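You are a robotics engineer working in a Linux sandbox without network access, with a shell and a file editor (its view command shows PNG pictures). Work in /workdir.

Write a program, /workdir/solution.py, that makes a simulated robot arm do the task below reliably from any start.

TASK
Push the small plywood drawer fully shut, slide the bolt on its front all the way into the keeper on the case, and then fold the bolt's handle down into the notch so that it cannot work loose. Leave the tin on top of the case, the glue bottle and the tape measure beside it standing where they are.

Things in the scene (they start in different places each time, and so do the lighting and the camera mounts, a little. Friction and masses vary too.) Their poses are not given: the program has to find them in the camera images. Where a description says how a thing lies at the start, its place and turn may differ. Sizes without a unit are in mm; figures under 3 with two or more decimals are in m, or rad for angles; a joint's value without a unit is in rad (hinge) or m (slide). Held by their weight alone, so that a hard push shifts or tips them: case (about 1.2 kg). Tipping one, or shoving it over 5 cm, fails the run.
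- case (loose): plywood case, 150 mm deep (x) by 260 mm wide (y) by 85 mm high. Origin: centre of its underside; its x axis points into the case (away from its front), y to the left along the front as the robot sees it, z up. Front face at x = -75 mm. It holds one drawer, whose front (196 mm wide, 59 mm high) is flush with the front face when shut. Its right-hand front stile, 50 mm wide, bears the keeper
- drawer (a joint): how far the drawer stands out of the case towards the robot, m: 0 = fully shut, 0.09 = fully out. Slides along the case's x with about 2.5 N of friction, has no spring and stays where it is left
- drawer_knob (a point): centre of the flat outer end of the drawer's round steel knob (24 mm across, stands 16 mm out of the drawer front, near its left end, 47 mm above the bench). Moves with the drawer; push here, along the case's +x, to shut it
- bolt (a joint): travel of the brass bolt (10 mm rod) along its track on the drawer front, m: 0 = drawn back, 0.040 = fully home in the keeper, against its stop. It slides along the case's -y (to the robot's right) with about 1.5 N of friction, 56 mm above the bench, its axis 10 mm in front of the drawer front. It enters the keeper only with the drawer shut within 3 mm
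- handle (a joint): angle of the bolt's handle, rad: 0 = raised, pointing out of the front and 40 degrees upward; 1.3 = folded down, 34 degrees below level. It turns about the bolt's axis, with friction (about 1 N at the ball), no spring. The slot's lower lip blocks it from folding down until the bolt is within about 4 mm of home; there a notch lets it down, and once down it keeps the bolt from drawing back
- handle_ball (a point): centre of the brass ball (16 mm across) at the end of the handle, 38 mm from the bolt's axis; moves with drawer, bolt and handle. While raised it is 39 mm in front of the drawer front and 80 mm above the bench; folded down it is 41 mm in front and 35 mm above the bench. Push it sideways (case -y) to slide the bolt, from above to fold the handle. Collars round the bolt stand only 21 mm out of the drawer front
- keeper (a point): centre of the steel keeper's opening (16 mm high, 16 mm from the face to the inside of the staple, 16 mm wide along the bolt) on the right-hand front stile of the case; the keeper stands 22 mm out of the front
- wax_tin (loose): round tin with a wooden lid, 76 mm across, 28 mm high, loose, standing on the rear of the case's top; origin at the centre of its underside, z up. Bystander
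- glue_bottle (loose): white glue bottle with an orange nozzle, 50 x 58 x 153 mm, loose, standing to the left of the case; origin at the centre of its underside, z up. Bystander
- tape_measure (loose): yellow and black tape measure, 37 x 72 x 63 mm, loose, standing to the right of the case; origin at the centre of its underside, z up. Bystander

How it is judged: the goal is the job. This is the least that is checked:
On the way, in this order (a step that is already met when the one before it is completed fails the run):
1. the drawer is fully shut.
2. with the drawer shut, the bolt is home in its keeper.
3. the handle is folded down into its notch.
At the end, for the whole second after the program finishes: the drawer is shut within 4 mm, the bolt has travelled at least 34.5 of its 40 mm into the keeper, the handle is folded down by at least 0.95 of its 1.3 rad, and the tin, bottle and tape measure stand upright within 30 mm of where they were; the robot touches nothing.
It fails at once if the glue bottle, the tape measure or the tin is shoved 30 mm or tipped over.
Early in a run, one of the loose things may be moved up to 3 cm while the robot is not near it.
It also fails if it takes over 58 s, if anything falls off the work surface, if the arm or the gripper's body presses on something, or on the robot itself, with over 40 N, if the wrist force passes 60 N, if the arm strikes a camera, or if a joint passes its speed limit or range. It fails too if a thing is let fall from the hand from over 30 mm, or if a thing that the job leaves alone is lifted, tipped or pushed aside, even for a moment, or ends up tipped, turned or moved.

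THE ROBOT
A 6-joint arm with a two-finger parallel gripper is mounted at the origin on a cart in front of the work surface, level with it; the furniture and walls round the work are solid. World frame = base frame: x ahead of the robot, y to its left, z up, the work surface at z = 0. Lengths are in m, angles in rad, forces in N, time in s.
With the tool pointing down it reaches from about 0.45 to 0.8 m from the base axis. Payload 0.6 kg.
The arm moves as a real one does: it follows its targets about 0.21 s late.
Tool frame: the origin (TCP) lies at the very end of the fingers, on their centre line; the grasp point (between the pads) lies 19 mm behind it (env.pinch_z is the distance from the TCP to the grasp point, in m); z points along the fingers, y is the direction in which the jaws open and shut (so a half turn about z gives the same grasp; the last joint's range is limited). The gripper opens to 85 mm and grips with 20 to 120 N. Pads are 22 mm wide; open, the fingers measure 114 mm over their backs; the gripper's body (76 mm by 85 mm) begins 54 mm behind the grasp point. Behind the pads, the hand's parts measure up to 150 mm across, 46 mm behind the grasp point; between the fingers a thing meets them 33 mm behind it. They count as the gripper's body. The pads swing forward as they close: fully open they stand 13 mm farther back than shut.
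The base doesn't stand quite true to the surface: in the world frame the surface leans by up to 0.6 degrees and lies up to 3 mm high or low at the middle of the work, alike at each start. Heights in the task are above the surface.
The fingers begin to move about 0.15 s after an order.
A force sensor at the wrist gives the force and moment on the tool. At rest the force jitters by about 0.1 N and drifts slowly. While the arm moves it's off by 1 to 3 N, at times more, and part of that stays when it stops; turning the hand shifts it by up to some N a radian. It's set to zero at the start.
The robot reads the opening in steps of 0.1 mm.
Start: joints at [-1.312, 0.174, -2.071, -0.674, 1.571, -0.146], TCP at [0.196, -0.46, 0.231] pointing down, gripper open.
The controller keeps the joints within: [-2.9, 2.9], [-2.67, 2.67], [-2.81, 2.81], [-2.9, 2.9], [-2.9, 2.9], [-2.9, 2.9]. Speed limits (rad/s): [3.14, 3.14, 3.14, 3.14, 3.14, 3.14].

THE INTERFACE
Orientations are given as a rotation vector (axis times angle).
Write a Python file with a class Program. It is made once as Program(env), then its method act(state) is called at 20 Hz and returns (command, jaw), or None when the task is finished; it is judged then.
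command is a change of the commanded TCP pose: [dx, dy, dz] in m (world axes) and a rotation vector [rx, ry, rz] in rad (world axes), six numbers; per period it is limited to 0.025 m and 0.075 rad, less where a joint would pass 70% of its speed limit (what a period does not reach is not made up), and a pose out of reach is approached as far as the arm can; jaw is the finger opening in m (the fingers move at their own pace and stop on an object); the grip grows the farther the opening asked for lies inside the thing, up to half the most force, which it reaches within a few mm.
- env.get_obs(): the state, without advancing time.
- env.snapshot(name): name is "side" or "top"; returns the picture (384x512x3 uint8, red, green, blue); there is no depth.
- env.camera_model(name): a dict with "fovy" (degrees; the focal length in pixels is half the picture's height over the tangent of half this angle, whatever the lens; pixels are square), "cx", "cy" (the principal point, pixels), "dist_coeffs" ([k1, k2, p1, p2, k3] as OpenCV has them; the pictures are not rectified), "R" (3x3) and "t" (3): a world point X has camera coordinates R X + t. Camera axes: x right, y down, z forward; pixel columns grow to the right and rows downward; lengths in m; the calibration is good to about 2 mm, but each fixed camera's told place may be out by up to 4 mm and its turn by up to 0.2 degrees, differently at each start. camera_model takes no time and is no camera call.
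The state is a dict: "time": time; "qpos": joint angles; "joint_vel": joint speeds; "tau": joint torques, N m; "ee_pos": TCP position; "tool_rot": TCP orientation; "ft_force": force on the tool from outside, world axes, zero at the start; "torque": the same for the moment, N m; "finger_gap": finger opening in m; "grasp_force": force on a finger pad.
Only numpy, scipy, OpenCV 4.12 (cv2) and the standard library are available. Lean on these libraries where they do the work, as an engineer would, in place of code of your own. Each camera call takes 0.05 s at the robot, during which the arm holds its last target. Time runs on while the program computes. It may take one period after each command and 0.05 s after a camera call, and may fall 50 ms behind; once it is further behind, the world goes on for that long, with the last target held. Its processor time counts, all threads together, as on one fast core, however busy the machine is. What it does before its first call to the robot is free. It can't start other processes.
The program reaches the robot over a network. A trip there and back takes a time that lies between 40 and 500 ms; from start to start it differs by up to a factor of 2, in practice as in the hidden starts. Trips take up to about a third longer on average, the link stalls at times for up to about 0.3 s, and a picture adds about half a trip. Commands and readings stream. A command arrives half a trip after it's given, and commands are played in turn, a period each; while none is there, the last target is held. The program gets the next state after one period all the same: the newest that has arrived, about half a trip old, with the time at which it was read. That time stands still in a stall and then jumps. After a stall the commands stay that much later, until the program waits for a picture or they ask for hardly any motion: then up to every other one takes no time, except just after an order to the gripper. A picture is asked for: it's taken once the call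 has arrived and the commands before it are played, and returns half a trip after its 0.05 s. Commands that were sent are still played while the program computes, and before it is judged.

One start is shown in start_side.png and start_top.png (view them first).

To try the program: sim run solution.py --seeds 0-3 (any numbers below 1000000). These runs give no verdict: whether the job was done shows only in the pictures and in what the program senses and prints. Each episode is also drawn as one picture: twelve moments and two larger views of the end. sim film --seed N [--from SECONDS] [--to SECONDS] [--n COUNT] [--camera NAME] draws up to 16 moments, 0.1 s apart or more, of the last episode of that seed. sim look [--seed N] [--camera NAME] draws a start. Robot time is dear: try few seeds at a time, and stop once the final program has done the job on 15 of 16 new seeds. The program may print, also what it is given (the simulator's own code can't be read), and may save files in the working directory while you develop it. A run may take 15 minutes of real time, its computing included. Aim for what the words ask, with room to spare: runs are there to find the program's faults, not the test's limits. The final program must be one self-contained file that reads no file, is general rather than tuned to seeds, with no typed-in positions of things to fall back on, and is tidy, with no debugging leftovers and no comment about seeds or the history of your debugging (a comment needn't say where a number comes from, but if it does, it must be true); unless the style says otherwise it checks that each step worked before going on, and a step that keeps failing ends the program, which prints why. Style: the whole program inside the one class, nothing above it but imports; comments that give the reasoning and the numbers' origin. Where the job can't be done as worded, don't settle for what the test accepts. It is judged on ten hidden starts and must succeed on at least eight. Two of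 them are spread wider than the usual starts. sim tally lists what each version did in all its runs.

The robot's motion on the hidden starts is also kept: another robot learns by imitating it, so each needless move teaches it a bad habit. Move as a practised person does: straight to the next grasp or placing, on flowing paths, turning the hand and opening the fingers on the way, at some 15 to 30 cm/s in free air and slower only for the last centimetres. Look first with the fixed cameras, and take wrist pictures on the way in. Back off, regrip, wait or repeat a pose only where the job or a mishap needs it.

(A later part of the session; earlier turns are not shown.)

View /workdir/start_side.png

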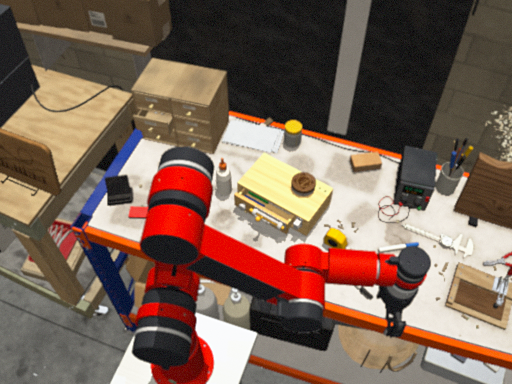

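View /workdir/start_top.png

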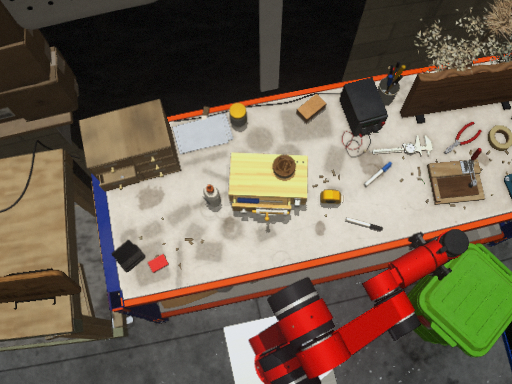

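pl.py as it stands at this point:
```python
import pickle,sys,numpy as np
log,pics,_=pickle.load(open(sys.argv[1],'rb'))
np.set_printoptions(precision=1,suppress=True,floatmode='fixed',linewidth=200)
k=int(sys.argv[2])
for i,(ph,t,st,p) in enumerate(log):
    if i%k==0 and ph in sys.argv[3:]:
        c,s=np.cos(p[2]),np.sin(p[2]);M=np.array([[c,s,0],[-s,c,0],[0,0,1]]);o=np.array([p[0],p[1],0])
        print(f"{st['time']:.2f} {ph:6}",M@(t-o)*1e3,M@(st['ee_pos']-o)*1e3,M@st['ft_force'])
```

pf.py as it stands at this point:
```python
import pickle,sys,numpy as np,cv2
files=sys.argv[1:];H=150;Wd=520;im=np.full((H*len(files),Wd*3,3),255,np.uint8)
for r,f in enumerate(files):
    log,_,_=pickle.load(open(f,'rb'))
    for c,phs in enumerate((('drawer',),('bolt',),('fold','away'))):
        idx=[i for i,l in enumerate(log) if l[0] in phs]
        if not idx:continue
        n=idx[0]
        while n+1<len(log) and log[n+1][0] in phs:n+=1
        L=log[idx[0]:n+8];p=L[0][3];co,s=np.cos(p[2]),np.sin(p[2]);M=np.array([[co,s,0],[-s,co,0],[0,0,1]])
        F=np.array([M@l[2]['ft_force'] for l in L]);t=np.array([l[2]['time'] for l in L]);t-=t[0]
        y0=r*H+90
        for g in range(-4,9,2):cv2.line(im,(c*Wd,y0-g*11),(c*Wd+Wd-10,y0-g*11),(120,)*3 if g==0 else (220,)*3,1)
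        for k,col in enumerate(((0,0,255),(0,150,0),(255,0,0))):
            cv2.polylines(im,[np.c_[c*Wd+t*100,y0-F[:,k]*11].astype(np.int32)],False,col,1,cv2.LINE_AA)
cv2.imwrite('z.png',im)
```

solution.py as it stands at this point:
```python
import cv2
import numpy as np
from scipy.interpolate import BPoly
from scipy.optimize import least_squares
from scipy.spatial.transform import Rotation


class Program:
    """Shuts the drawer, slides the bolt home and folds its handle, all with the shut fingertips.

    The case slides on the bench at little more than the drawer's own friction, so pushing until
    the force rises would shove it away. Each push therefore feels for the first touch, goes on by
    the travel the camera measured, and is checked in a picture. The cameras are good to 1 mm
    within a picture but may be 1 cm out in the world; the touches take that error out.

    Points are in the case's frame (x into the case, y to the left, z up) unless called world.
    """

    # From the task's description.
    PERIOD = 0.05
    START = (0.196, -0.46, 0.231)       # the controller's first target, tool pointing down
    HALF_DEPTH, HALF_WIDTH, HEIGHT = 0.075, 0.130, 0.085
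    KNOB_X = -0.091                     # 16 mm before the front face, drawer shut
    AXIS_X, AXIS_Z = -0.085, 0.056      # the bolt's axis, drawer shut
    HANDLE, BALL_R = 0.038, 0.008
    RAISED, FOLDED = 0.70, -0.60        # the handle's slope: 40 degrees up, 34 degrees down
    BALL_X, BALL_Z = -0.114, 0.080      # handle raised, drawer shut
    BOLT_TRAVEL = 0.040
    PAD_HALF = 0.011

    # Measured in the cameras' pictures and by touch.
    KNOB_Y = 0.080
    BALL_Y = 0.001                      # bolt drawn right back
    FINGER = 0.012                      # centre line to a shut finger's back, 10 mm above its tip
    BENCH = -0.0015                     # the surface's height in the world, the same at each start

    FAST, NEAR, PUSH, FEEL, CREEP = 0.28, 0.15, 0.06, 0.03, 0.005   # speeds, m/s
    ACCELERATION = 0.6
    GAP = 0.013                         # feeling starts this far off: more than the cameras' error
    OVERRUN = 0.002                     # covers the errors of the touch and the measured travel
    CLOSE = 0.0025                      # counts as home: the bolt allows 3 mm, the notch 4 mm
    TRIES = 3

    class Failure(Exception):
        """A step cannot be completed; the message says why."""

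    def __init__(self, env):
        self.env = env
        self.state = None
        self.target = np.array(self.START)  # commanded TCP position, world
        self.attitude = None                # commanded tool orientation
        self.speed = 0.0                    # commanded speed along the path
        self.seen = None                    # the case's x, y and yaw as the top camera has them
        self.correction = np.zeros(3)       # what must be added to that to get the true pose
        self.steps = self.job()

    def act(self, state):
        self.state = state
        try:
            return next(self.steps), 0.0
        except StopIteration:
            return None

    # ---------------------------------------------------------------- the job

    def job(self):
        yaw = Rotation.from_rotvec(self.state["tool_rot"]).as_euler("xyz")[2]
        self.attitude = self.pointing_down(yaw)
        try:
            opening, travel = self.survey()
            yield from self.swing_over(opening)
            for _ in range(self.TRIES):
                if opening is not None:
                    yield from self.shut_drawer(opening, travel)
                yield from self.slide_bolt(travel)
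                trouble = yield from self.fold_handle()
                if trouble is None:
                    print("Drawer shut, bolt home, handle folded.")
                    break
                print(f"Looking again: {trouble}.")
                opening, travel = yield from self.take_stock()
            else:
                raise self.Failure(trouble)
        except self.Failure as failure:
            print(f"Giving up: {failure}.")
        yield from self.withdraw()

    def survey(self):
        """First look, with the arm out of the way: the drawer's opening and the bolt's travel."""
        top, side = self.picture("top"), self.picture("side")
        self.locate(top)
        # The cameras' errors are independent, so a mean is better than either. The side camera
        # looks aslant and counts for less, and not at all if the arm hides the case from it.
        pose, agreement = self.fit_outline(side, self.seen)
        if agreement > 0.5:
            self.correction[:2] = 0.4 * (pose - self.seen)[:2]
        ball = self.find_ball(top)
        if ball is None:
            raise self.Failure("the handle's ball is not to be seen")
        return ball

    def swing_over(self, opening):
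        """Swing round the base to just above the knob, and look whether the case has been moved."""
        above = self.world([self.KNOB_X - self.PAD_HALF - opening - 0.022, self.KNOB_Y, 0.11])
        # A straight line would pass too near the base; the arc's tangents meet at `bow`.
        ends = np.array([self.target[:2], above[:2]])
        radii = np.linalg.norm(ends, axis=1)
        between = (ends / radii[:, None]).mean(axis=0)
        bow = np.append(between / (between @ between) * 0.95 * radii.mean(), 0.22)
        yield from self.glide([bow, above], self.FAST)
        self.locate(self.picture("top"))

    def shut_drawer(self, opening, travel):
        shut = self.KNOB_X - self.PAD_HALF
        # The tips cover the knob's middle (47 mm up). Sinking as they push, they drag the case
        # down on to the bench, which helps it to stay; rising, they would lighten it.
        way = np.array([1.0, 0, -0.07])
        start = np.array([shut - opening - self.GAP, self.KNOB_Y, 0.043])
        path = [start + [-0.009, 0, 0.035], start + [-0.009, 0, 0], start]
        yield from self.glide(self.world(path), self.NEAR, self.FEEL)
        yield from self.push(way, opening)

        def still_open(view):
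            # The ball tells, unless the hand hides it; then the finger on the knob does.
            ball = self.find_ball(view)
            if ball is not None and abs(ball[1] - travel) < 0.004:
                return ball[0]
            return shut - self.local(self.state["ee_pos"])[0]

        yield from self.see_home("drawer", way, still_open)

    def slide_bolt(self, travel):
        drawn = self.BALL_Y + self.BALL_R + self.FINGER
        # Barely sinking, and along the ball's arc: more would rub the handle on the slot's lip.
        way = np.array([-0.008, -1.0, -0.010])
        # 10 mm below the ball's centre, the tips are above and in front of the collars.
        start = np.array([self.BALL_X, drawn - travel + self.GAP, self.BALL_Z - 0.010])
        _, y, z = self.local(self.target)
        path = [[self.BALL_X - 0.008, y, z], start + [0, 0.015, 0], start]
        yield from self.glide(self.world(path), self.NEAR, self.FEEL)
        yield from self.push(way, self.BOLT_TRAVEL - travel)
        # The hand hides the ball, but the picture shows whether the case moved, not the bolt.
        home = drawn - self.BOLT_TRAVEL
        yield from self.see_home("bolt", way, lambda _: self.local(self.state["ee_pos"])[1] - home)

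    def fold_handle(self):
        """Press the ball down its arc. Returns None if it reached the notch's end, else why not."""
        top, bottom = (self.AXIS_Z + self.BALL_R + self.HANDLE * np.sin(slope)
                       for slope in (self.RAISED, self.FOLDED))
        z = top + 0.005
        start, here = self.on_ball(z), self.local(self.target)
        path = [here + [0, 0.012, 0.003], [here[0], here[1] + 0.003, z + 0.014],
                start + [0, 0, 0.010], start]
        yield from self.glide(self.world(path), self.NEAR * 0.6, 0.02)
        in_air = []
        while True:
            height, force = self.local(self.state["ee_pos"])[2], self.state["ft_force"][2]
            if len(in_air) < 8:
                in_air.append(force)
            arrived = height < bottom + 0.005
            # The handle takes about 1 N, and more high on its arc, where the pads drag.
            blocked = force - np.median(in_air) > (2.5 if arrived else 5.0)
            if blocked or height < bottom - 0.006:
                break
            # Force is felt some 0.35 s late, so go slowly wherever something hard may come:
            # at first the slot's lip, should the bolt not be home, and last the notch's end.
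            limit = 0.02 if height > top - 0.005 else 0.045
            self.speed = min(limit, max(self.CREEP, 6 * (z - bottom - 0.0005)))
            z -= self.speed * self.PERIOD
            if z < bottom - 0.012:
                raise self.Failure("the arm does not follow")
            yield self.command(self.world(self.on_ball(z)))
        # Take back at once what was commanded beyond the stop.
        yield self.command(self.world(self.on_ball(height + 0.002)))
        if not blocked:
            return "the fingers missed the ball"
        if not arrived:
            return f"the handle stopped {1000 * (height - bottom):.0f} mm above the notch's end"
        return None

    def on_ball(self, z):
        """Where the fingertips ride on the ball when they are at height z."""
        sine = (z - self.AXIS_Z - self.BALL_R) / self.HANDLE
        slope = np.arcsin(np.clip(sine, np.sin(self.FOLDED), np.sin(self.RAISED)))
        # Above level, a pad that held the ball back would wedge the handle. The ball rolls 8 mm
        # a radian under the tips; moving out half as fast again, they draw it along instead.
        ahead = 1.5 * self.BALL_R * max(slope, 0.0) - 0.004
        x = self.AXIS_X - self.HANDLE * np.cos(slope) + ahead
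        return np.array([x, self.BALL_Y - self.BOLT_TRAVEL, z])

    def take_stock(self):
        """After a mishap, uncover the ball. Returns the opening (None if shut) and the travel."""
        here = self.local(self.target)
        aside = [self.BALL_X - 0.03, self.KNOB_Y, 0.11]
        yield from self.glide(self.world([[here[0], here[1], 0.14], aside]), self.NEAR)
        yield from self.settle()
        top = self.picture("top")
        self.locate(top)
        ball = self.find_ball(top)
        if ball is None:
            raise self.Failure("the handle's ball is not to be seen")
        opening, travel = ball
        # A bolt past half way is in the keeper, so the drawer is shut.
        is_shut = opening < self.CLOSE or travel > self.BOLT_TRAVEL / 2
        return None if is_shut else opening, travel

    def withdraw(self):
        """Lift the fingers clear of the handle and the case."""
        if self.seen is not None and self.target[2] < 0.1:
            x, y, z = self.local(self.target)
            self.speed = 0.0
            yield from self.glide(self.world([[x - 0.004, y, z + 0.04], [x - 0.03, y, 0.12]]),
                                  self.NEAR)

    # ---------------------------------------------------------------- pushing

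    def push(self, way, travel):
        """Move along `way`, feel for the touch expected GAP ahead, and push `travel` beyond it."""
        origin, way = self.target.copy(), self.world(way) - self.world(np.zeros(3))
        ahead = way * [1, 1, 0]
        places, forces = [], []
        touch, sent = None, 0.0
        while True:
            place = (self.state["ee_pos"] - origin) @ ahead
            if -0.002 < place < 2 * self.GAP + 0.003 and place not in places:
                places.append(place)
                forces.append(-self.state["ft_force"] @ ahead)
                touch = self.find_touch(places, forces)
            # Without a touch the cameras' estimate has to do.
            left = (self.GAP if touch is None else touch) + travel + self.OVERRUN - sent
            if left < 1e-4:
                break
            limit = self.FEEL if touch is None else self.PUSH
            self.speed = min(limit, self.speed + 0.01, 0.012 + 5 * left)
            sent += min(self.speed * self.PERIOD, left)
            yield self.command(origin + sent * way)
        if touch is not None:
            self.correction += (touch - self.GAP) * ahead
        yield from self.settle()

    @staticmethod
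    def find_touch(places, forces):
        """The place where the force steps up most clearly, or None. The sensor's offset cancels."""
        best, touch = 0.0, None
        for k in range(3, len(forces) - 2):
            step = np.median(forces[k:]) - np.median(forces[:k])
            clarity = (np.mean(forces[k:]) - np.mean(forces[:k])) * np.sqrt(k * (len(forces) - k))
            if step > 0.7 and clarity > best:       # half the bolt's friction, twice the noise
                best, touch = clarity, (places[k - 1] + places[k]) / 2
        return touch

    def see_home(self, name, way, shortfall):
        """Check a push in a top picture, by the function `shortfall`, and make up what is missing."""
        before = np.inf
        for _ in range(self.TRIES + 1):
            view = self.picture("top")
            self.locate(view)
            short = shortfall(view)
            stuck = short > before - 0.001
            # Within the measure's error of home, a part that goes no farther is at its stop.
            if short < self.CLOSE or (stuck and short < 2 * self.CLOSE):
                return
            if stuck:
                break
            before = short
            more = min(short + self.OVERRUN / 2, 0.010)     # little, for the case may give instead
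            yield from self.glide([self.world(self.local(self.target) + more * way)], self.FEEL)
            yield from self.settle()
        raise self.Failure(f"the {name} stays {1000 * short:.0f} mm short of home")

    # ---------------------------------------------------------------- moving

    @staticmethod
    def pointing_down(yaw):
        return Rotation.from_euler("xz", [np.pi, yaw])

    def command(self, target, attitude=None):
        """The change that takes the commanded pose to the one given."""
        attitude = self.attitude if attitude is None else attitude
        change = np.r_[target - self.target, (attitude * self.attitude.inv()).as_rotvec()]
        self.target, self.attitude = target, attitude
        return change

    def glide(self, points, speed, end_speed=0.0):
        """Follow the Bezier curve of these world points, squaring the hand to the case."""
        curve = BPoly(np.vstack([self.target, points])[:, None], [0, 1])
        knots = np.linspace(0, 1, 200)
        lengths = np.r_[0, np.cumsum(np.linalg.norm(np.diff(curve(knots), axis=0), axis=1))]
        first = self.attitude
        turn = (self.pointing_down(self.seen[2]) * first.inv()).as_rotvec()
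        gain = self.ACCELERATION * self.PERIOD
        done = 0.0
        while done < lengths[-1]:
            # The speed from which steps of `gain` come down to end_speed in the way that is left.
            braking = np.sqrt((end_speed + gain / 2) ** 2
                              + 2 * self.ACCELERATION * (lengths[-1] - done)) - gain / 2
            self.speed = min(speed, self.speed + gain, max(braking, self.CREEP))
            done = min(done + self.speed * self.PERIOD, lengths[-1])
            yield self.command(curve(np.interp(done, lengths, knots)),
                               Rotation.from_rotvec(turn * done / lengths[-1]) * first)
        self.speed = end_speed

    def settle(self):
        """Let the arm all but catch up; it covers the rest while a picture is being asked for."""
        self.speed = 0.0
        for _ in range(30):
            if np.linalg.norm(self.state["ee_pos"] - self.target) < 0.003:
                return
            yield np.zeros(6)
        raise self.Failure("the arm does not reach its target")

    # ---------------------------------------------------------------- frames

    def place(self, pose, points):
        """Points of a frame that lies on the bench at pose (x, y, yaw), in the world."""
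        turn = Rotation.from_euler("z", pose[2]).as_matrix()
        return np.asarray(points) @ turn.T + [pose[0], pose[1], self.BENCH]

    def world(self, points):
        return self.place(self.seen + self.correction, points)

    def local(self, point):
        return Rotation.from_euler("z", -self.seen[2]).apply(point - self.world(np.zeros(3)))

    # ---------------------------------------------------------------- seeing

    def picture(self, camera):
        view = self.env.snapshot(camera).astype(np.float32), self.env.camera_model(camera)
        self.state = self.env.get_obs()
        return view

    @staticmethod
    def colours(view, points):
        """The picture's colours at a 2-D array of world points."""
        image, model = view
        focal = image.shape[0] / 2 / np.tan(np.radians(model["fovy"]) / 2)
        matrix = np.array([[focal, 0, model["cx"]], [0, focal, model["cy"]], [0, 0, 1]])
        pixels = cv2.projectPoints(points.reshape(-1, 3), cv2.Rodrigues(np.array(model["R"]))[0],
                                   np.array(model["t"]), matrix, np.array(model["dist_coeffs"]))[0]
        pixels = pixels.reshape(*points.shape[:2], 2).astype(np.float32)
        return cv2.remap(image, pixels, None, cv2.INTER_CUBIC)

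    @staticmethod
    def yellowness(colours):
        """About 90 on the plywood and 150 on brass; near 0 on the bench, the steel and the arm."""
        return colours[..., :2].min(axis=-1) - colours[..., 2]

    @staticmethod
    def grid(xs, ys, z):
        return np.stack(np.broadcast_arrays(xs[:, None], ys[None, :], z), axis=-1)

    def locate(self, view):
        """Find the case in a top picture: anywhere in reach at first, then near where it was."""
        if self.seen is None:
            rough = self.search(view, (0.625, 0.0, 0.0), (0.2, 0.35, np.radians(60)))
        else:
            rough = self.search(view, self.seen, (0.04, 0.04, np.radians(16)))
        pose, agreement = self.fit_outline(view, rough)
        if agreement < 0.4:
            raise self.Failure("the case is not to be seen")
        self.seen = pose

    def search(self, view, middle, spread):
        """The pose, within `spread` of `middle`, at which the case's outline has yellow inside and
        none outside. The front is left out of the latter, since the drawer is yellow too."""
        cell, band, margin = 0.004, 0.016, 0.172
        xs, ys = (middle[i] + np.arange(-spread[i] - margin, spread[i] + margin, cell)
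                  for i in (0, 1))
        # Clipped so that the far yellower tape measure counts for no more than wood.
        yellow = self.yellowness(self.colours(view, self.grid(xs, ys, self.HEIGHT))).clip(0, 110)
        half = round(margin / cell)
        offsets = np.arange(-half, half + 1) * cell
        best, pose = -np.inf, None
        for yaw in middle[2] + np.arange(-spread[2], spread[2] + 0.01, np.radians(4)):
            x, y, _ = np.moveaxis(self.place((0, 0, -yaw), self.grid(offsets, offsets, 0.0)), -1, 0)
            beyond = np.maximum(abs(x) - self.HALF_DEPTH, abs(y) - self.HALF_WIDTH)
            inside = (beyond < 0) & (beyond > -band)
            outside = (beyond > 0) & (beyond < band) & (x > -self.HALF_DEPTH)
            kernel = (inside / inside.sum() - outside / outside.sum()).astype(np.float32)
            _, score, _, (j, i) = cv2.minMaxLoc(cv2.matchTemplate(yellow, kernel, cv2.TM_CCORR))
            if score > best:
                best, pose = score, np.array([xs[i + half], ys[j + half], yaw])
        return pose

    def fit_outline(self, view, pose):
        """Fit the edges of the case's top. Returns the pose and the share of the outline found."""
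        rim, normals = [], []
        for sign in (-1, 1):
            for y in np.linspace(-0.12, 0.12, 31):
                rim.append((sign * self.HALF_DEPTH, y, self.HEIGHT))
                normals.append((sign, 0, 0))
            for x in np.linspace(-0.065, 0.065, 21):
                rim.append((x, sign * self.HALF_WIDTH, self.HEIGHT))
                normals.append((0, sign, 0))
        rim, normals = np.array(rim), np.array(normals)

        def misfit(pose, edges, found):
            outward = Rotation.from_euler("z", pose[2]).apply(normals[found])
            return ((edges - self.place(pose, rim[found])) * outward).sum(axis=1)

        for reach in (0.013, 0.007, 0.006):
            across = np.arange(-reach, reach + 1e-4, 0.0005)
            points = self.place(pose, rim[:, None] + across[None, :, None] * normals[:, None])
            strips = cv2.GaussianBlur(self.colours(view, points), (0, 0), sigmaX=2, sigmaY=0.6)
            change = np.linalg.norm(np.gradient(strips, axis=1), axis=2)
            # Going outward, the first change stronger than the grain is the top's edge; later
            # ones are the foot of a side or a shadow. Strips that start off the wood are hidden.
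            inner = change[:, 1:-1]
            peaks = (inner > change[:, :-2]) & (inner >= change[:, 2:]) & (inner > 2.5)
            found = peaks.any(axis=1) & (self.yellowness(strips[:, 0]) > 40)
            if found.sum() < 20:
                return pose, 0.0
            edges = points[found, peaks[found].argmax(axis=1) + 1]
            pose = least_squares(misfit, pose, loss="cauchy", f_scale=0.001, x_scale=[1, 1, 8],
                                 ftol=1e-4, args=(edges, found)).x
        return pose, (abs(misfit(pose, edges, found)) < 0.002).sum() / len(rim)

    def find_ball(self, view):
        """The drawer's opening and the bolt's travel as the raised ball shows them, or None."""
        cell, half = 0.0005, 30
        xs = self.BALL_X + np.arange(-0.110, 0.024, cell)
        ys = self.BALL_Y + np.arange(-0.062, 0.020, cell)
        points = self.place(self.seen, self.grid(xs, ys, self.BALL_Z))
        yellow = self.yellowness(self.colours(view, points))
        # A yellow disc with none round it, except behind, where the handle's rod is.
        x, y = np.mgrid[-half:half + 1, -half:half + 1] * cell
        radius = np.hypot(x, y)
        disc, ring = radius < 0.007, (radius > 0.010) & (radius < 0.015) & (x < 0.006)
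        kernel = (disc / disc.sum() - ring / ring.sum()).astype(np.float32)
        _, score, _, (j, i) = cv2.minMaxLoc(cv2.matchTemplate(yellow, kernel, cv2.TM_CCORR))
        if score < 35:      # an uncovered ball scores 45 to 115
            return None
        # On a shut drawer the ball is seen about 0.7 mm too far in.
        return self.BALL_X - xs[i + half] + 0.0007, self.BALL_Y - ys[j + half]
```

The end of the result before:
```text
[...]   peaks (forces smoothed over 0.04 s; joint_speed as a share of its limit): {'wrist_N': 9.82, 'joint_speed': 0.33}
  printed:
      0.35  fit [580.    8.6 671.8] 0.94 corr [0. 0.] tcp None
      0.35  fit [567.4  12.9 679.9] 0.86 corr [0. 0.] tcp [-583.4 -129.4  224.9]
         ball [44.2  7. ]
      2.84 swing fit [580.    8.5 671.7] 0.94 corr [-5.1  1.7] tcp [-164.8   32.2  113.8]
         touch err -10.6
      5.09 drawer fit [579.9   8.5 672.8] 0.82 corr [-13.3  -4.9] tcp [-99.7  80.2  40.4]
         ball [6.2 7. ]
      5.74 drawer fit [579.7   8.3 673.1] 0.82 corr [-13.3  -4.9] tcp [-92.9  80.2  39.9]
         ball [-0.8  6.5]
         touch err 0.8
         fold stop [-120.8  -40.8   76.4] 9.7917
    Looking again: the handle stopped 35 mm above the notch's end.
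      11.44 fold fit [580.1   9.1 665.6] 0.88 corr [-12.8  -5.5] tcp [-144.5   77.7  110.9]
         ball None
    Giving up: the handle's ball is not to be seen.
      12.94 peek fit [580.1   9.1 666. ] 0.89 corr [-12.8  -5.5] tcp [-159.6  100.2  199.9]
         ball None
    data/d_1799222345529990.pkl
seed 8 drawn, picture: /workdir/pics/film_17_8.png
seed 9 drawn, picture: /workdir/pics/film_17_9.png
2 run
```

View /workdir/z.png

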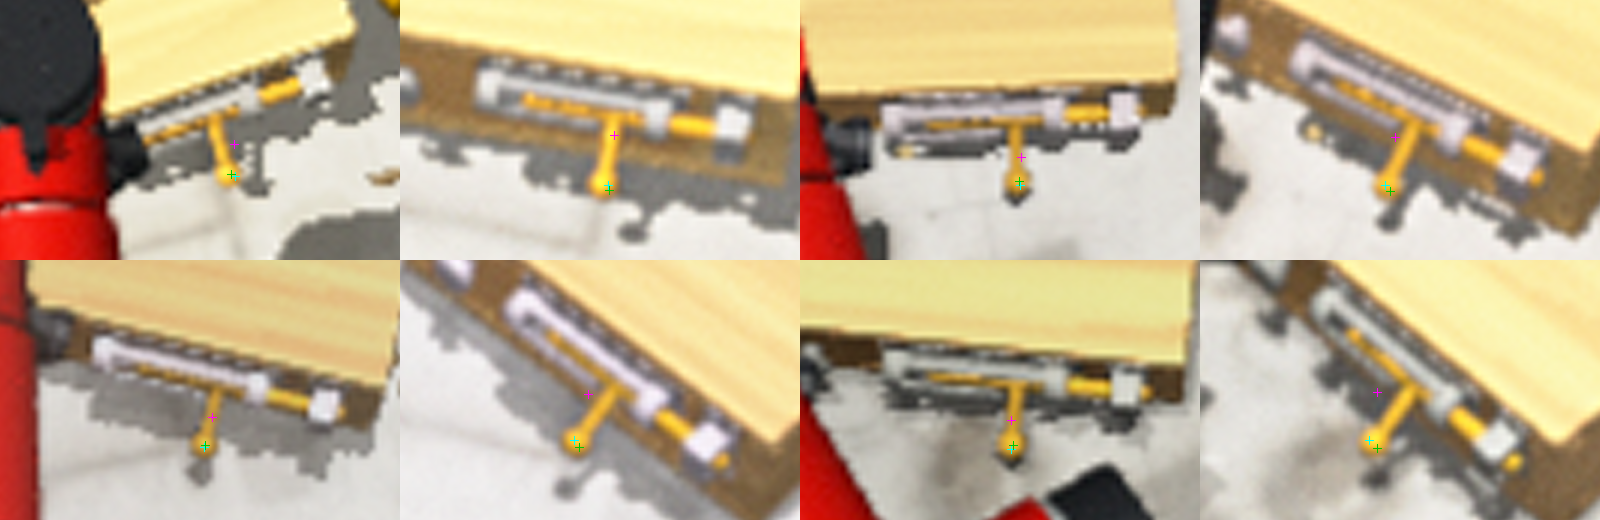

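```bash
cd /workdir; python3 - <<'E'
import pickle,cv2,numpy as np
log,pics,_=pickle.load(open('data/d_1799222345529990.pkl','rb'))
cv2.imwrite('z.png',np.hstack([cv2.resize(p[2][130:270,180:320],None,fx=2.3,fy=2.3,interpolation=cv2.INTER_CUBIC) for p in pics if p[1]=='top'])[...,::-1])
E
python3 pl.py data/d_1799222345529990.pkl 1 fold | sed -n 18,55p
```

View /workdir/z.png

```text
8.69 fold   [-109.7  -39.0   89.0] [-110.5  -27.9   97.0] [-0.0  1.4 -0.2]
8.74 fold   [-109.7  -39.0   88.0] [-109.8  -32.1   97.0] [0.2 0.8 0.5]
8.79 fold   [-109.7  -39.0   87.0] [-109.7  -34.7   95.7] [-0.1  0.6  0.1]
8.84 fold   [-110.9  -39.0   86.0] [-109.8  -36.0   93.8] [-0.0  0.6 -0.4]
8.89 fold   [-112.0  -39.0   85.0] [-109.9  -36.7   92.1] [ 0.6  0.5 -0.4]
8.94 fold   [-113.1  -39.0   84.0] [-109.9  -37.2   90.7] [-0.0  0.9 -0.8]
8.99 fold   [-114.2  -39.0   83.0] [-109.7  -37.7   89.8] [ 0.1  0.7 -0.5]
9.04 fold   [-115.2  -39.0   82.0] [-109.5  -38.2   89.0] [-0.2  0.7 -0.6]
9.09 fold   [-116.1  -39.0   81.0] [-109.6  -38.5   88.1] [-0.5  1.1 -0.6]
9.14 fold   [-117.0  -39.0   80.0] [-109.9  -39.1   87.5] [-0.0  1.0 -0.1]
9.19 fold   [-117.9  -39.0   79.0] [-110.5  -39.6   86.8] [0.1 0.9 0.0]
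9.24 fold   [-118.7  -39.0   78.0] [-111.4  -39.5   85.8] [ 0.0  0.7 -0.0]
9.29 fold   [-119.4  -39.0   77.0] [-112.5  -39.3   84.6] [-0.0  0.7 -0.3]
9.34 fold   [-120.2  -39.0   76.0] [-113.1  -39.4   83.8] [0.7 1.2 0.5]
9.39 fold   [-120.9  -39.0   75.0] [-113.9  -39.6   83.0] [0.7 0.9 0.8]
9.44 fold   [-121.5  -39.0   74.0] [-114.9  -39.6   82.0] [0.4 0.8 0.9]
9.49 fold   [-122.9  -39.0   71.7] [-115.7  -39.6   81.1] [0.9 0.9 1.5]
9.54 fold   [-124.1  -39.0   69.5] [-116.5  -39.7   80.1] [0.9 0.5 1.8]
9.59 fold   [-125.2  -39.0   67.2] [-117.3  -39.8   79.2] [0.6 0.5 2.4]
9.64 fold   [-126.1  -39.0   65.0] [-118.2  -40.0   78.2] [ 0.1 -0.3  2.6]
9.69 fold   [-126.9  -39.0   62.7] [-119.1  -40.4   77.4] [ 0.3 -0.5  3.6]
9.74 fold   [-118.3  -39.0   78.4] [-119.7  -40.5   76.4] [ 0.6 -0.2  5.2]
9.79 fold   [-118.4  -38.9   82.1] [-120.8  -40.8   74.9] [-0.1 -0.9  5.7]
9.84 fold   [-118.5  -38.3   87.4] [-122.0  -40.9   73.1] [-0.5 -1.6  6.1]
9.89 fold   [-118.9  -36.5   93.9] [-123.3  -41.0   71.0] [-0.7 -2.0  4.7]
9.94 fold   [-119.6  -33.2  100.5] [-125.1  -40.1   68.1] [-1.7 -2.3  1.5]
9.99 fold   [-120.6  -28.4  106.2] [-125.7  -38.6   67.6] [-2.2 -2.8 -0.9]
10.04 fold   [-121.9  -22.5  110.6] [-124.2  -37.7   70.5] [-1.7 -0.5 -2.0]
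10.09 fold   [-123.3  -15.9  113.9] [-122.4  -37.0   74.9] [-1.3  0.4 -2.0]
10.14 fold   [-124.8   -8.9  116.1] [-121.0  -36.6   80.5] [-0.2  0.9 -0.7]
10.19 fold   [-126.4   -1.7  117.5] [-120.2  -35.5   86.6] [ 0.0  0.6 -0.8]
10.24 fold   [-127.9    5.6  118.2] [-119.9  -33.9   93.0] [ 0.4 -0.0 -0.7]
10.29 fold   [-129.5   12.9  118.5] [-120.1  -30.8   99.0] [ 0.3 -0.3 -0.1]
10.34 fold   [-131.1   20.2  118.4] [-120.9  -26.4  104.1] [ 0.1  0.1 -0.3]
10.39 fold   [-132.7   27.5  117.9] [-121.9  -21.0  108.2] [ 0.6  0.0 -0.3]
10.44 fold   [-134.3   34.8  117.2] [-123.1  -15.0  111.5] [-0.0  0.5 -0.0]
10.49 fold   [-135.8   42.1  116.2] [-124.5   -8.3  113.8] [-0.4  0.9  0.1]
10.54 fold   [-137.4   49.3  115.1] [-126.1   -1.2  115.2] [-0.1  0.8 -0.0]
```

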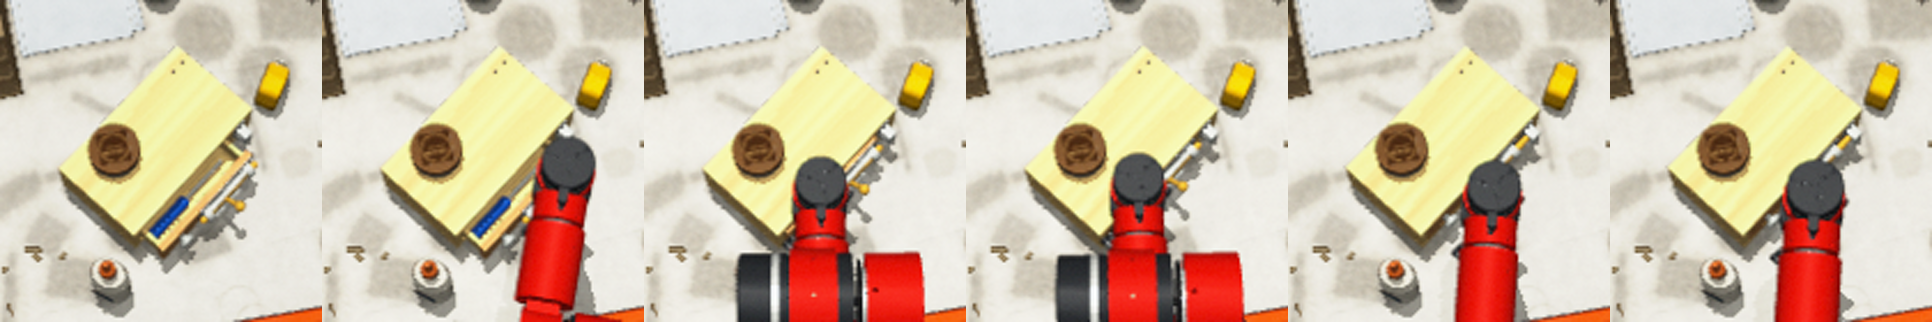

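```bash
cd /workdir; python3 - <<'E'
s=open('solution.py').read()
def rep(a,b):
    global s
    assert s.count(a)==1,a
    s=s.replace(a,b)
def between(a,b,new):
    global s
    i=s.index(a);j=s.index(b,i);s=s[:i]+new+s[j:]
between("            opening, travel = self.survey()","        except self.Failure",'''            opening, travel = self.survey()
            for attempt in range(1, self.TRIES + 1):
                yield from self.swing_over(opening)
                if opening > self.CLOSE:
                    yield from self.shut_drawer(opening, travel)
                yield from self.slide_bolt(travel)
                trouble = yield from self.fold_handle()
                if trouble is None:
                    print("Drawer shut, bolt home, handle folded.")
                    break
                if attempt == self.TRIES:
                    raise self.Failure(trouble)
                print(f"Looking again: {trouble}.")
                opening, travel = yield from self.take_stock()
''')
rep('''        ball = self.find_ball(top)
        if ball is None:
            raise self.Failure("the handle's ball is not to be seen")
        return ball
''','''        return self.read_joints(top)

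    def read_joints(self, view):
        """The drawer's opening and the bolt's travel, from a top picture with the arm clear."""
        ball = self.find_ball(view)
        if ball is None:
            raise self.Failure("the handle's ball is not to be seen")
        return ball
''')
between("    def take_stock","    def withdraw",'''    def take_stock(self):
        """After a mishap, swing the arm off the case and read opening and travel afresh."""
        above = np.append(self.target[:2], 0.18)
        aside = Rotation.from_euler("z", -0.45).apply(above)    # some 20 cm to the right
        self.speed = 0.0
        yield from self.glide([above, above, aside], self.FAST)
        yield from self.settle()
        top = self.picture("top")
        self.locate(top)
        opening, travel = self.read_joints(top)
        # A bolt past half way is in the keeper, so the drawer is shut; the ball then stands
        # farther out only because the handle has been lowered.
        return 0.0 if travel > self.BOLT_TRAVEL / 2 else opening, travel

''')
rep('''        yield from self.see_home("drawer", way, still_open)
''','''        yield from self.see_home("drawer", way, still_open)
        # The finger on the shut drawer is the best measure of where the case's front is.
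        error = self.local(self.state["ee_pos"])[0] - shut
        self.correction += self.direction([error, 0, 0])
''')
rep("self.world(way) - self.world(np.zeros(3))","self.direction(way)")
rep("self.world(self.local(self.target) + more * way)","self.target + self.direction(more * way)")
rep('''    def local(self, point):''','''    def direction(self, vector):
        return Rotation.from_euler("z", self.seen[2]).apply(vector)

    def local(self, point):''')
open('solution.py','w').write(s)
E
cat solution.py wrap.txt > dev.py; (cat dev.py; sed -n '/^Dev=Program/,$p' fault.py) > f2.py; mv f2.py fault.py; sim run fault.py --seeds 8-9; sim run dev.py --seeds 10-13 | tee out.txt; python3 pf.py $(grep -o 'data/d_.*' out.txt)
```

View /workdir/z.png

```text
seed 8: ran (21.1 s, 0.15 s of it while the program computed)
  peaks (forces smoothed over 0.04 s; joint_speed as a share of its limit): {'wrist_N': 16.12, 'joint_speed': 0.27}
  printed:
      0.43  fit [587.4  13.3 231.2] 0.9 corr [0. 0.] tcp None
      0.43  fit [587.2   7.2 237.1] 0.67 corr [0. 0.] tcp [-489.6 -356.6  224.7]
         ball [42.2  5. ]
      3.27 swing fit [587.3  13.2 229.4] 0.8 corr [-0.1 -2.4] tcp [-146.9   36.4  113.1]
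         touch err -6.4
      5.67 drawer fit [587.6  13.4 229.2] 0.81 corr [-6.3 -3.9] tcp [-100.3   80.1   40.2]
         ball [6.7 5.5]
      6.42 drawer fit [587.5  13.3 227.9] 0.8 corr [-6.3 -3.9] tcp [-92.7  80.2  39.8]
         ball [-0.8  5. ]
         touch err -3.5
         fold stop [-118.   -39.2   79. ] 10.325
    Looking again: the handle stopped 37 mm above the notch's end.
      12.43 fold fit [587.9  13.4 227.8] 0.94 corr [2.  1.6] tcp [-230.9 -223.2  181.6]
         ball [ 3.7 29.5]
      14.32 swing fit [587.8  13.4 227.6] 0.84 corr [2.  1.6] tcp [-123.2   74.5  114.9]
         touch err 0.0
      16.48 bolt fit [588.    9.8 268.5] 0.82 corr [2.  1.6] tcp [-113.5  -12.3   70.2]
      17.23 bolt fit [587.7   6.6 308.7] 0.85 corr [2.  1.6] tcp [-113.4  -12.7   69.9]
    Giving up: the bolt stays 6 mm short of home.
      19.68 peek fit [587.9   6.4 312.9] 0.84 corr [2.  1.6] tcp [-159.3  101.   200.1]
         ball [ 4.2 30.5]
    data/d_1799222452808901.pkl
seed 9: ran (20.14 s, 0.14 s of it while the program computed)
  peaks (forces smoothed over 0.04 s; joint_speed as a share of its limit): {'wrist_N': 9.82, 'joint_speed': 0.27}
  printed:
      0.35  fit [580.    8.6 671.8] 0.94 corr [0. 0.] tcp None
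      0.35  fit [567.4  12.9 679.9] 0.86 corr [0. 0.] tcp [-583.4 -129.4  224.9]
         ball [44.2  7. ]
      2.84 swing fit [580.    8.5 671.7] 0.94 corr [-5.1  1.7] tcp [-164.8   32.2  113.8]
         touch err -10.6
      5.09 drawer fit [579.9   8.5 672.8] 0.82 corr [-13.3  -4.9] tcp [-99.7  80.2  40.4]
         ball [6.2 7. ]
      5.74 drawer fit [579.7   8.3 673.1] 0.82 corr [-13.3  -4.9] tcp [-92.9  80.2  39.9]
         ball [-0.8  6.5]
         touch err 0.8
         fold stop [-118.1  -39.9   79.2] 9.6417
    Looking again: the handle stopped 38 mm above the notch's end.
      11.69 fold fit [579.7   8.9 665. ] 0.94 corr [-5.8  0.2] tcp [-317.8 -149.5  181.6]
         ball [ 2.7 28.5]
      13.49 swing fit [579.8   8.8 665.3] 0.82 corr [-5.8  0.2] tcp [-125.    74.9  115.4]
         touch err 2.3
      15.69 bolt fit [581.9   4.  724. ] 0.79 corr [-4.4 -1.7] tcp [-113.    -8.9   70. ]
      16.44 bolt fit [ 5.839e+02 -2.000e-01  7.744e+02] 0.79 corr [-4.4 -1.7] tcp [-112.8   -9.    69.9]
    Giving up: the bolt stays 10 mm short of home.
      18.74 peek fit [ 5.843e+02 -5.000e-01  7.793e+02] 0.89 corr [-4.4 -1.7] tcp [-159.2  101.2  200.1]
         ball None
    data/d_1799222452814811.pkl
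seed 8 drawn, picture: /workdir/pics/film_19_8.png
seed 9 drawn, picture: /workdir/pics/film_19_9.png
2 run
seed 10: ran (16.2 s, 0.1 s of it while the program computed)
  peaks (forces smoothed over 0.04 s; joint_speed as a share of its limit): {'wrist_N': 9.53, 'joint_speed': 0.22}
  printed:
      0.38  fit [ 581.3    0.8 -184.9] 0.92 corr [0. 0.] tcp None
      0.38  fit [ 578.1    3.6 -184.1] 0.77 corr [0. 0.] tcp [-292.7 -520.5  224.8]
         ball [39.2  6.5]
      3.59 swing fit [ 581.2    0.9 -182.9] 0.79 corr [-1.3  1.1] tcp [-159.3   75.9  112.5]
         touch err 2.6
      6.21 drawer fit [ 581.6    0.9 -187.3] 0.69 corr [1.3 0.6] tcp [-101.4   80.3   39.3]
         ball [-0.3  6.5]
         touch err 3.1
      8.82 bolt fit [ 581.9    0.  -186.3] 0.82 corr [ 1.3 -2.5] tcp [-114.2  -19.2   69.9]
         fold stop [-119.4  -38.8   41. ] 12.275
    Drawer shut, bolt home, handle folded.
      14.85 peek fit [ 5.819e+02 -2.000e-01 -1.793e+02] 0.7 corr [ 1.3 -2.5] tcp [-159.   101.5  200. ]
         ball [12.7 38.5]
    data/d_1799222488789074.pkl
seed 11: ran (15.85 s, 0.16 s of it while the program computed)
  peaks (forces smoothed over 0.04 s; joint_speed as a share of its limit): {'wrist_N': 7.59, 'joint_speed': 0.2}
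  printed:
      0.35  fit [ 595.3  -74.2 -221.8] 0.96 corr [0. 0.] tcp None
      0.35  fit [ 606.1  -70.7 -213.8] 0.92 corr [0. 0.] tcp [-320.3 -462.3  224.9]
         ball [54.2  4. ]
      3.31 swing fit [ 595.1  -74.6 -220.7] 0.76 corr [4.3 1.4] tcp [-175.3   76.2  112.6]
         touch err 1.6
      6.11 drawer fit [ 595.4  -73.2 -221.3] 0.66 corr [5.9 1.1] tcp [-100.4   78.9   38.3]
         ball [-0.3  6. ]
         touch err 0.6
      8.56 bolt fit [ 595.7  -73.4 -224.3] 0.72 corr [7.3 0.1] tcp [-114.1  -20.2   69.9]
         fold stop [-119.4  -38.8   41.4] 11.9083
    Drawer shut, bolt home, handle folded.
      14.45 peek fit [ 595.8  -74.4 -212.3] 0.73 corr [7.3 0.1] tcp [-158.8  103.   200. ]
         ball [14.2 36.5]
    data/d_1799222488753528.pkl
seed 12: ran (16.12 s, 0.17 s of it while the program computed)
  peaks (forces smoothed over 0.04 s; joint_speed as a share of its limit): {'wrist_N': 9.43, 'joint_speed': 0.18}
  printed:
      0.41  fit [674.  -74.4  22.6] 0.94 corr [0. 0.] tcp None
      0.41  fit [668.5 -73.4  32.5] 0.88 corr [0. 0.] tcp [-485.6 -365.4  224.7]
         ball [48.7  8. ]
      3.33 swing fit [673.8 -74.5  22.1] 0.85 corr [-2.2  0.4] tcp [-172.3   74.2  112.8]
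         touch err 2.1
      6.16 drawer fit [675.  -74.4  16.2] 0.83 corr [-0.   0.4] tcp [-101.7   80.1   38.6]
         ball [-0.3  8.5]
         touch err 1.5
      8.69 bolt fit [675.4 -75.2  17.7] 0.82 corr [ 0.3 -1. ] tcp [-114.2  -19.2   69.7]
         fold stop [-119.5  -39.    41.5] 12.0917
    Drawer shut, bolt home, handle folded.
      14.72 peek fit [675.6 -75.3  21.9] 0.76 corr [ 0.3 -1. ] tcp [-159.4  100.8  200.1]
         ball [15.2 34. ]
    data/d_1799222488712074.pkl
seed 13: ran (16.17 s, 0.23 s of it while the program computed)
  peaks (forces smoothed over 0.04 s; joint_speed as a share of its limit): {'wrist_N': 10.21, 'joint_speed': 0.22}
  printed:
      0.35  fit [589.1  30.   35.4] 0.96 corr [0. 0.] tcp None
      0.35  fit [580.4  29.1  42.9] 0.7 corr [0. 0.] tcp [-405.7 -466.6  224.9]
         ball [50.2 -0.5]
      3.52 swing fit [589.2  30.   34.4] 0.88 corr [-3.5 -0.4] tcp [-171.6   75.   112.7]
         touch err 1.3
      6.22 drawer fit [590.   30.   30.7] 0.83 corr [-2.2 -0.3] tcp [-101.6   80.3   38.6]
         ball [-0.3 -0. ]
         touch err -1.0
      8.78 bolt fit [590.9  29.   36.7] 0.84 corr [-1.7  0.6] tcp [-114.8  -18.5   70.1]
         fold stop [-119.5  -39.    41.2] 12.225
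    Drawer shut, bolt home, handle folded.
      14.78 peek fit [591.   28.8  40.9] 0.77 corr [-1.7  0.6] tcp [-159.3  100.9  200. ]
         ball [12.7 36. ]
    data/d_1799222488782559.pkl
seed 10 drawn, picture: /workdir/pics/film_23_10.png
seed 11 drawn, picture: /workdir/pics/film_23_11.png
seed 12 drawn, picture: /workdir/pics/film_23_12.png
seed 13 drawn, picture: /workdir/pics/film_23_13.png
4 run
```

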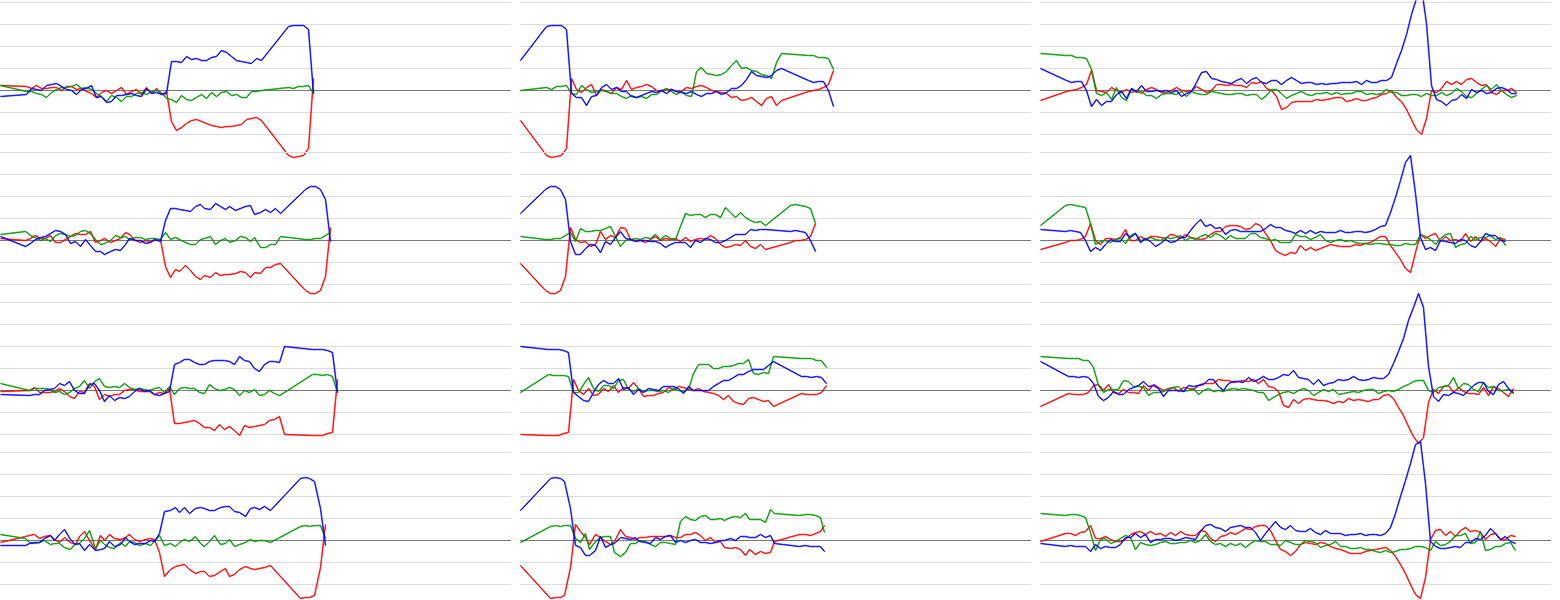

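```bash
cd /workdir; python3 - <<'E'
s=open('solution.py').read()
def rep(a,b):
    global s
    assert s.count(a)==1,a
    s=s.replace(a,b)
rep("yield from self.slide_bolt(travel)","yield from self.slide_bolt(travel, wedged=attempt > 1)")
rep("def slide_bolt(self, travel):","def slide_bolt(self, travel, wedged):")
rep('''        way = np.array([-0.008, -1.0, -0.010])
''','''        # A failed fold may have wedged it on that lip; then the pad drags it back up its arc.
        way = np.array([0.10, -1.0, 0.12] if wedged else [-0.008, -1.0, -0.010])
''')
open('solution.py','w').write(s)
E
sed -i "s/def slide_bolt(s,\*a): s.ph='bolt';return super().slide_bolt(\*a)/def slide_bolt(s,*a,**k): s.ph='bolt';return super().slide_bolt(*a,**k)/" wrap.txt
cat solution.py wrap.txt > dev.py; (cat dev.py; sed -n '/^Dev=Program/,$p' fault.py | sed 's/slide_bolt(s,t)/slide_bolt(s,t,**k)/; s/slide_bolt(t)/slide_bolt(t,**k)/') > f2.py; mv f2.py fault.py; sim run fault.py --seeds 8-9 | tee out.txt; python3 pl.py $(grep -o 'data/d_.*' out.txt|head -1) 1 bolt | tail -55
```

```text
seed 8: ran (24.69 s, 0.15 s of it while the program computed)
  peaks (forces smoothed over 0.04 s; joint_speed as a share of its limit): {'wrist_N': 16.12, 'joint_speed': 0.27}
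  printed:
      0.43  fit [587.4  13.3 231.2] 0.9 corr [0. 0.] tcp None
      0.43  fit [587.2   7.2 237.1] 0.67 corr [0. 0.] tcp [-489.6 -356.6  224.7]
         ball [42.2  5. ]
      3.27 swing fit [587.3  13.2 229.4] 0.8 corr [-0.1 -2.4] tcp [-146.9   36.4  113.1]
         touch err -6.4
      5.67 drawer fit [587.6  13.4 229.2] 0.81 corr [-6.3 -3.9] tcp [-100.3   80.1   40.2]
         ball [6.7 5.5]
      6.42 drawer fit [587.5  13.3 227.9] 0.8 corr [-6.3 -3.9] tcp [-92.7  80.2  39.8]
         ball [-0.8  5. ]
         touch err -3.5
         fold stop [-118.   -39.2   79. ] 10.325
    Looking again: the handle stopped 37 mm above the notch's end.
      12.43 fold fit [587.9  13.4 227.8] 0.94 corr [2.  1.6] tcp [-230.9 -223.2  181.6]
         ball [ 3.7 29.5]
      14.32 swing fit [587.8  13.4 227.6] 0.84 corr [2.  1.6] tcp [-123.2   74.5  114.9]
         touch err 0.0
      16.48 bolt fit [588.2  10.5 263.9] 0.83 corr [2.  1.6] tcp [-111.4  -13.4   73. ]
      17.17 bolt fit [588.1  10.2 264.4] 0.83 corr [2.  1.6] tcp [-110.6  -20.2   74.1]
         fold stop [-119.4  -39.1   41.2] 20.6167
    Drawer shut, bolt home, handle folded.
      23.27 peek fit [588.3  10.3 265. ] 0.84 corr [2.  1.6] tcp [-159.8  100.1  200.1]
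         ball [12.7 30. ]
    data/d_1799222551614873.pkl
seed 9: ran (20.13 s, 0.14 s of it while the program computed)
  peaks (forces smoothed over 0.04 s; joint_speed as a share of its limit): {'wrist_N': 9.82, 'joint_speed': 0.27}
  printed:
      0.35  fit [580.    8.6 671.8] 0.94 corr [0. 0.] tcp None
      0.35  fit [567.4  12.9 679.9] 0.86 corr [0. 0.] tcp [-583.4 -129.4  224.9]
         ball [44.2  7. ]
      2.84 swing fit [580.    8.5 671.7] 0.94 corr [-5.1  1.7] tcp [-164.8   32.2  113.8]
         touch err -10.6
      5.09 drawer fit [579.9   8.5 672.8] 0.82 corr [-13.3  -4.9] tcp [-99.7  80.2  40.4]
         ball [6.2 7. ]
      5.74 drawer fit [579.7   8.3 673.1] 0.82 corr [-13.3  -4.9] tcp [-92.9  80.2  39.9]
         ball [-0.8  6.5]
         touch err 0.8
         fold stop [-118.1  -39.9   79.2] 9.6417
    Looking again: the handle stopped 38 mm above the notch's end.
      11.69 fold fit [579.7   8.9 665. ] 0.94 corr [-5.8  0.2] tcp [-317.8 -149.5  181.6]
         ball [ 2.7 28.5]
      13.49 swing fit [579.8   8.8 665.3] 0.82 corr [-5.8  0.2] tcp [-125.    74.9  115.4]
         touch err 3.8
      15.74 bolt fit [582.3   4.  724.2] 0.78 corr [-3.1 -2.6] tcp [-110.7   -8.6   73.7]
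      16.49 bolt fit [5.848e+02 5.000e-01 7.720e+02] 0.75 corr [-3.1 -2.6] tcp [-110.    -9.3   75.1]
    Giving up: the bolt stays 10 mm short of home.
      18.73 peek fit [5.851e+02 2.000e-01 7.758e+02] 0.88 corr [-3.1 -2.6] tcp [-159.3  100.9  200.1]
         ball None
    data/d_1799222551539448.pkl
seed 8 drawn, picture: /workdir/pics/film_25_8.png
seed 9 drawn, picture: /workdir/pics/film_25_9.png
2 run
8.03 bolt   [-114.3   -3.7   68.2] [-113.7   11.3   68.7] [ 1.4  2.3 -1.3]
8.07 bolt   [-114.3   -4.8   68.2] [-113.7    9.6   68.7] [ 1.3  2.1 -1.4]
8.12 bolt   [-114.3   -5.5   68.2] [-113.7    7.8   68.7] [ 0.8  2.4 -0.9]
8.18 bolt   [-114.3   -9.0   68.2] [-113.7    2.4   68.7] [ 0.6  2.0 -0.7]
8.22 bolt   [-114.3   -9.0   68.2] [-113.7    0.2   68.7] [ 0.7  1.8 -0.6]
8.28 bolt   [-114.3   -9.0   68.2] [-113.7   -2.0   68.7] [ 1.2  2.3 -0.6]
8.32 bolt   [-114.3   -9.0   68.2] [-113.7   -3.9   68.6] [ 1.3  2.0 -0.6]
8.38 bolt   [-114.3   -9.0   68.2] [-113.7   -5.5   68.6] [ 1.0  1.9 -0.5]
14.07 bolt   [-123.3   78.8  107.8] [-127.3   45.6  131.5] [ 0.2  1.2 -0.5]
14.38 bolt   [-122.7   76.4  106.2] [-123.1   76.6  111.9] [ 1.6  0.7 -0.3]
14.43 bolt   [-122.0   72.6  103.8] [-123.0   77.8  111.0] [ 1.6 -0.1 -0.4]
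14.47 bolt   [-121.1   67.6  100.6] [-122.9   78.6  110.4] [ 1.6  0.4 -0.3]
14.53 bolt   [-120.1   61.3   96.6] [-122.9   79.0  110.1] [ 1.6  0.3 -0.2]
14.57 bolt   [-119.2   55.0   92.7] [-122.8   79.2  109.8] [ 1.2  0.5 -0.1]
14.62 bolt   [-118.3   48.6   88.9] [-122.6   79.0  109.3] [ 1.5  0.1 -0.0]
14.68 bolt   [-117.5   42.1   85.2] [-122.6   78.5  108.3] [1.2 0.6 0.0]
14.72 bolt   [-116.7   35.6   81.5] [-122.5   76.6  106.5] [ 1.4  0.7 -0.5]
14.78 bolt   [-116.0   29.0   78.0] [-121.8   73.5  104.5] [ 1.3  1.4 -1.0]
14.82 bolt   [-115.3   22.4   74.6] [-120.8   69.2  101.9] [ 1.5  1.2 -0.3]
14.88 bolt   [-114.7   15.9   71.7] [-119.9   64.1   98.7] [ 0.8  0.3 -1.3]
14.93 bolt   [-114.2   10.6   69.7] [-119.1   58.5   95.1] [ 1.3  0.0 -0.1]
14.97 bolt   [-114.0    6.6   68.7] [-118.3   52.6   91.5] [1.2 0.5 0.2]
15.03 bolt   [-114.0    4.5   68.5] [-117.5   46.4   87.8] [ 1.4 -0.5  0.7]
15.07 bolt   [-113.8    3.0   68.7] [-116.8   40.1   84.2] [ 1.6  0.6 -0.1]
15.12 bolt   [-113.7    1.5   68.9] [-116.0   33.7   80.7] [ 1.6  0.5 -1.0]
15.18 bolt   [-113.5    0.0   69.0] [-115.4   27.3   77.3] [ 1.7  0.2 -1.2]
15.22 bolt   [-113.4   -1.5   69.2] [-114.9   21.3   74.5] [ 1.6  0.0 -1.0]
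15.28 bolt   [-113.2   -3.0   69.4] [-114.5   16.1   72.4] [ 2.0  0.4 -0.8]
15.32 bolt   [-113.1   -4.5   69.6] [-114.2   11.9   70.9] [ 1.7 -0.0 -0.9]
15.38 bolt   [-113.0   -6.0   69.8] [-113.9    8.6   70.2] [ 1.2  0.4 -0.8]
15.43 bolt   [-112.8   -7.5   69.9] [-113.6    6.0   69.8] [ 1.3  0.1 -0.4]
15.47 bolt   [-112.6   -9.0   70.1] [-113.2    3.9   69.9] [1.4 0.4 0.0]
15.53 bolt   [-112.5  -10.5   70.3] [-112.7    1.9   70.1] [1.1 0.4 0.5]
15.57 bolt   [-112.3  -12.0   70.5] [-112.5    0.1   70.2] [ 1.3  0.5 -0.2]
15.62 bolt   [-112.2  -13.5   70.7] [-112.5   -1.4   70.2] [1.5 0.5 0.1]
15.68 bolt   [-112.0  -15.0   70.8] [-112.5   -3.0   70.2] [ 1.6  0.6 -0.2]
15.72 bolt   [-111.9  -16.5   71.0] [-112.3   -4.5   70.3] [ 1.5 -0.0 -0.1]
15.78 bolt   [-111.7  -18.0   71.2] [-112.2   -6.1   70.4] [ 1.7 -0.2 -0.7]
15.82 bolt   [-111.6  -19.3   71.4] [-112.2   -7.6   70.4] [ 1.1 -0.1 -0.0]
15.88 bolt   [-111.5  -20.4   71.5] [-112.1   -9.1   70.5] [1.7 0.0 0.0]
15.93 bolt   [-111.4  -21.0   71.6] [-112.0  -10.6   70.5] [ 1.6  0.1 -0.2]
15.97 bolt   [-111.4  -21.0   71.6] [-111.9  -12.1   70.6] [ 1.1  0.3 -0.5]
16.02 bolt   [-111.4  -21.0   71.6] [-111.8  -12.6   70.4] [0.8 3.7 0.8]
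16.07 bolt   [-111.4  -21.0   71.6] [-111.7  -13.7   70.5] [1.0 3.6 0.6]
16.12 bolt   [-111.4  -21.0   71.6] [-111.6  -15.6   70.6] [ 1.3  2.7 -0.2]
16.18 bolt   [-111.4  -21.0   71.6] [-111.5  -17.0   70.7] [ 1.4  2.6 -0.6]
16.23 bolt   [-111.6  -15.5   71.7] [-111.6  -11.1   70.8] [ 1.6  2.4 -0.7]
16.52 bolt   [-111.5  -17.0   71.9] [-111.4  -13.5   71.6] [ 1.3  3.0 -0.8]
16.57 bolt   [-111.3  -18.4   72.1] [-111.4  -13.6   71.6] [ 1.4  2.9 -0.7]
16.62 bolt   [-111.2  -19.9   72.3] [-111.4  -13.6   71.7] [ 1.3  2.9 -0.8]
16.68 bolt   [-111.1  -20.6   72.4] [-111.4  -13.8   71.7] [ 1.3  2.5 -0.6]
16.73 bolt   [-111.1  -20.6   72.4] [-111.3  -14.1   71.8] [ 1.3  2.6 -0.3]
16.77 bolt   [-111.1  -20.6   72.4] [-111.4  -14.6   71.9] [ 1.0  2.1 -0.2]
16.82 bolt   [-111.1  -20.6   72.4] [-111.3  -15.7   72.0] [ 0.8  1.7 -0.2]
16.88 bolt   [-111.1  -20.6   72.4] [-111.2  -16.8   72.2] [ 0.8  1.9 -0.4]
```

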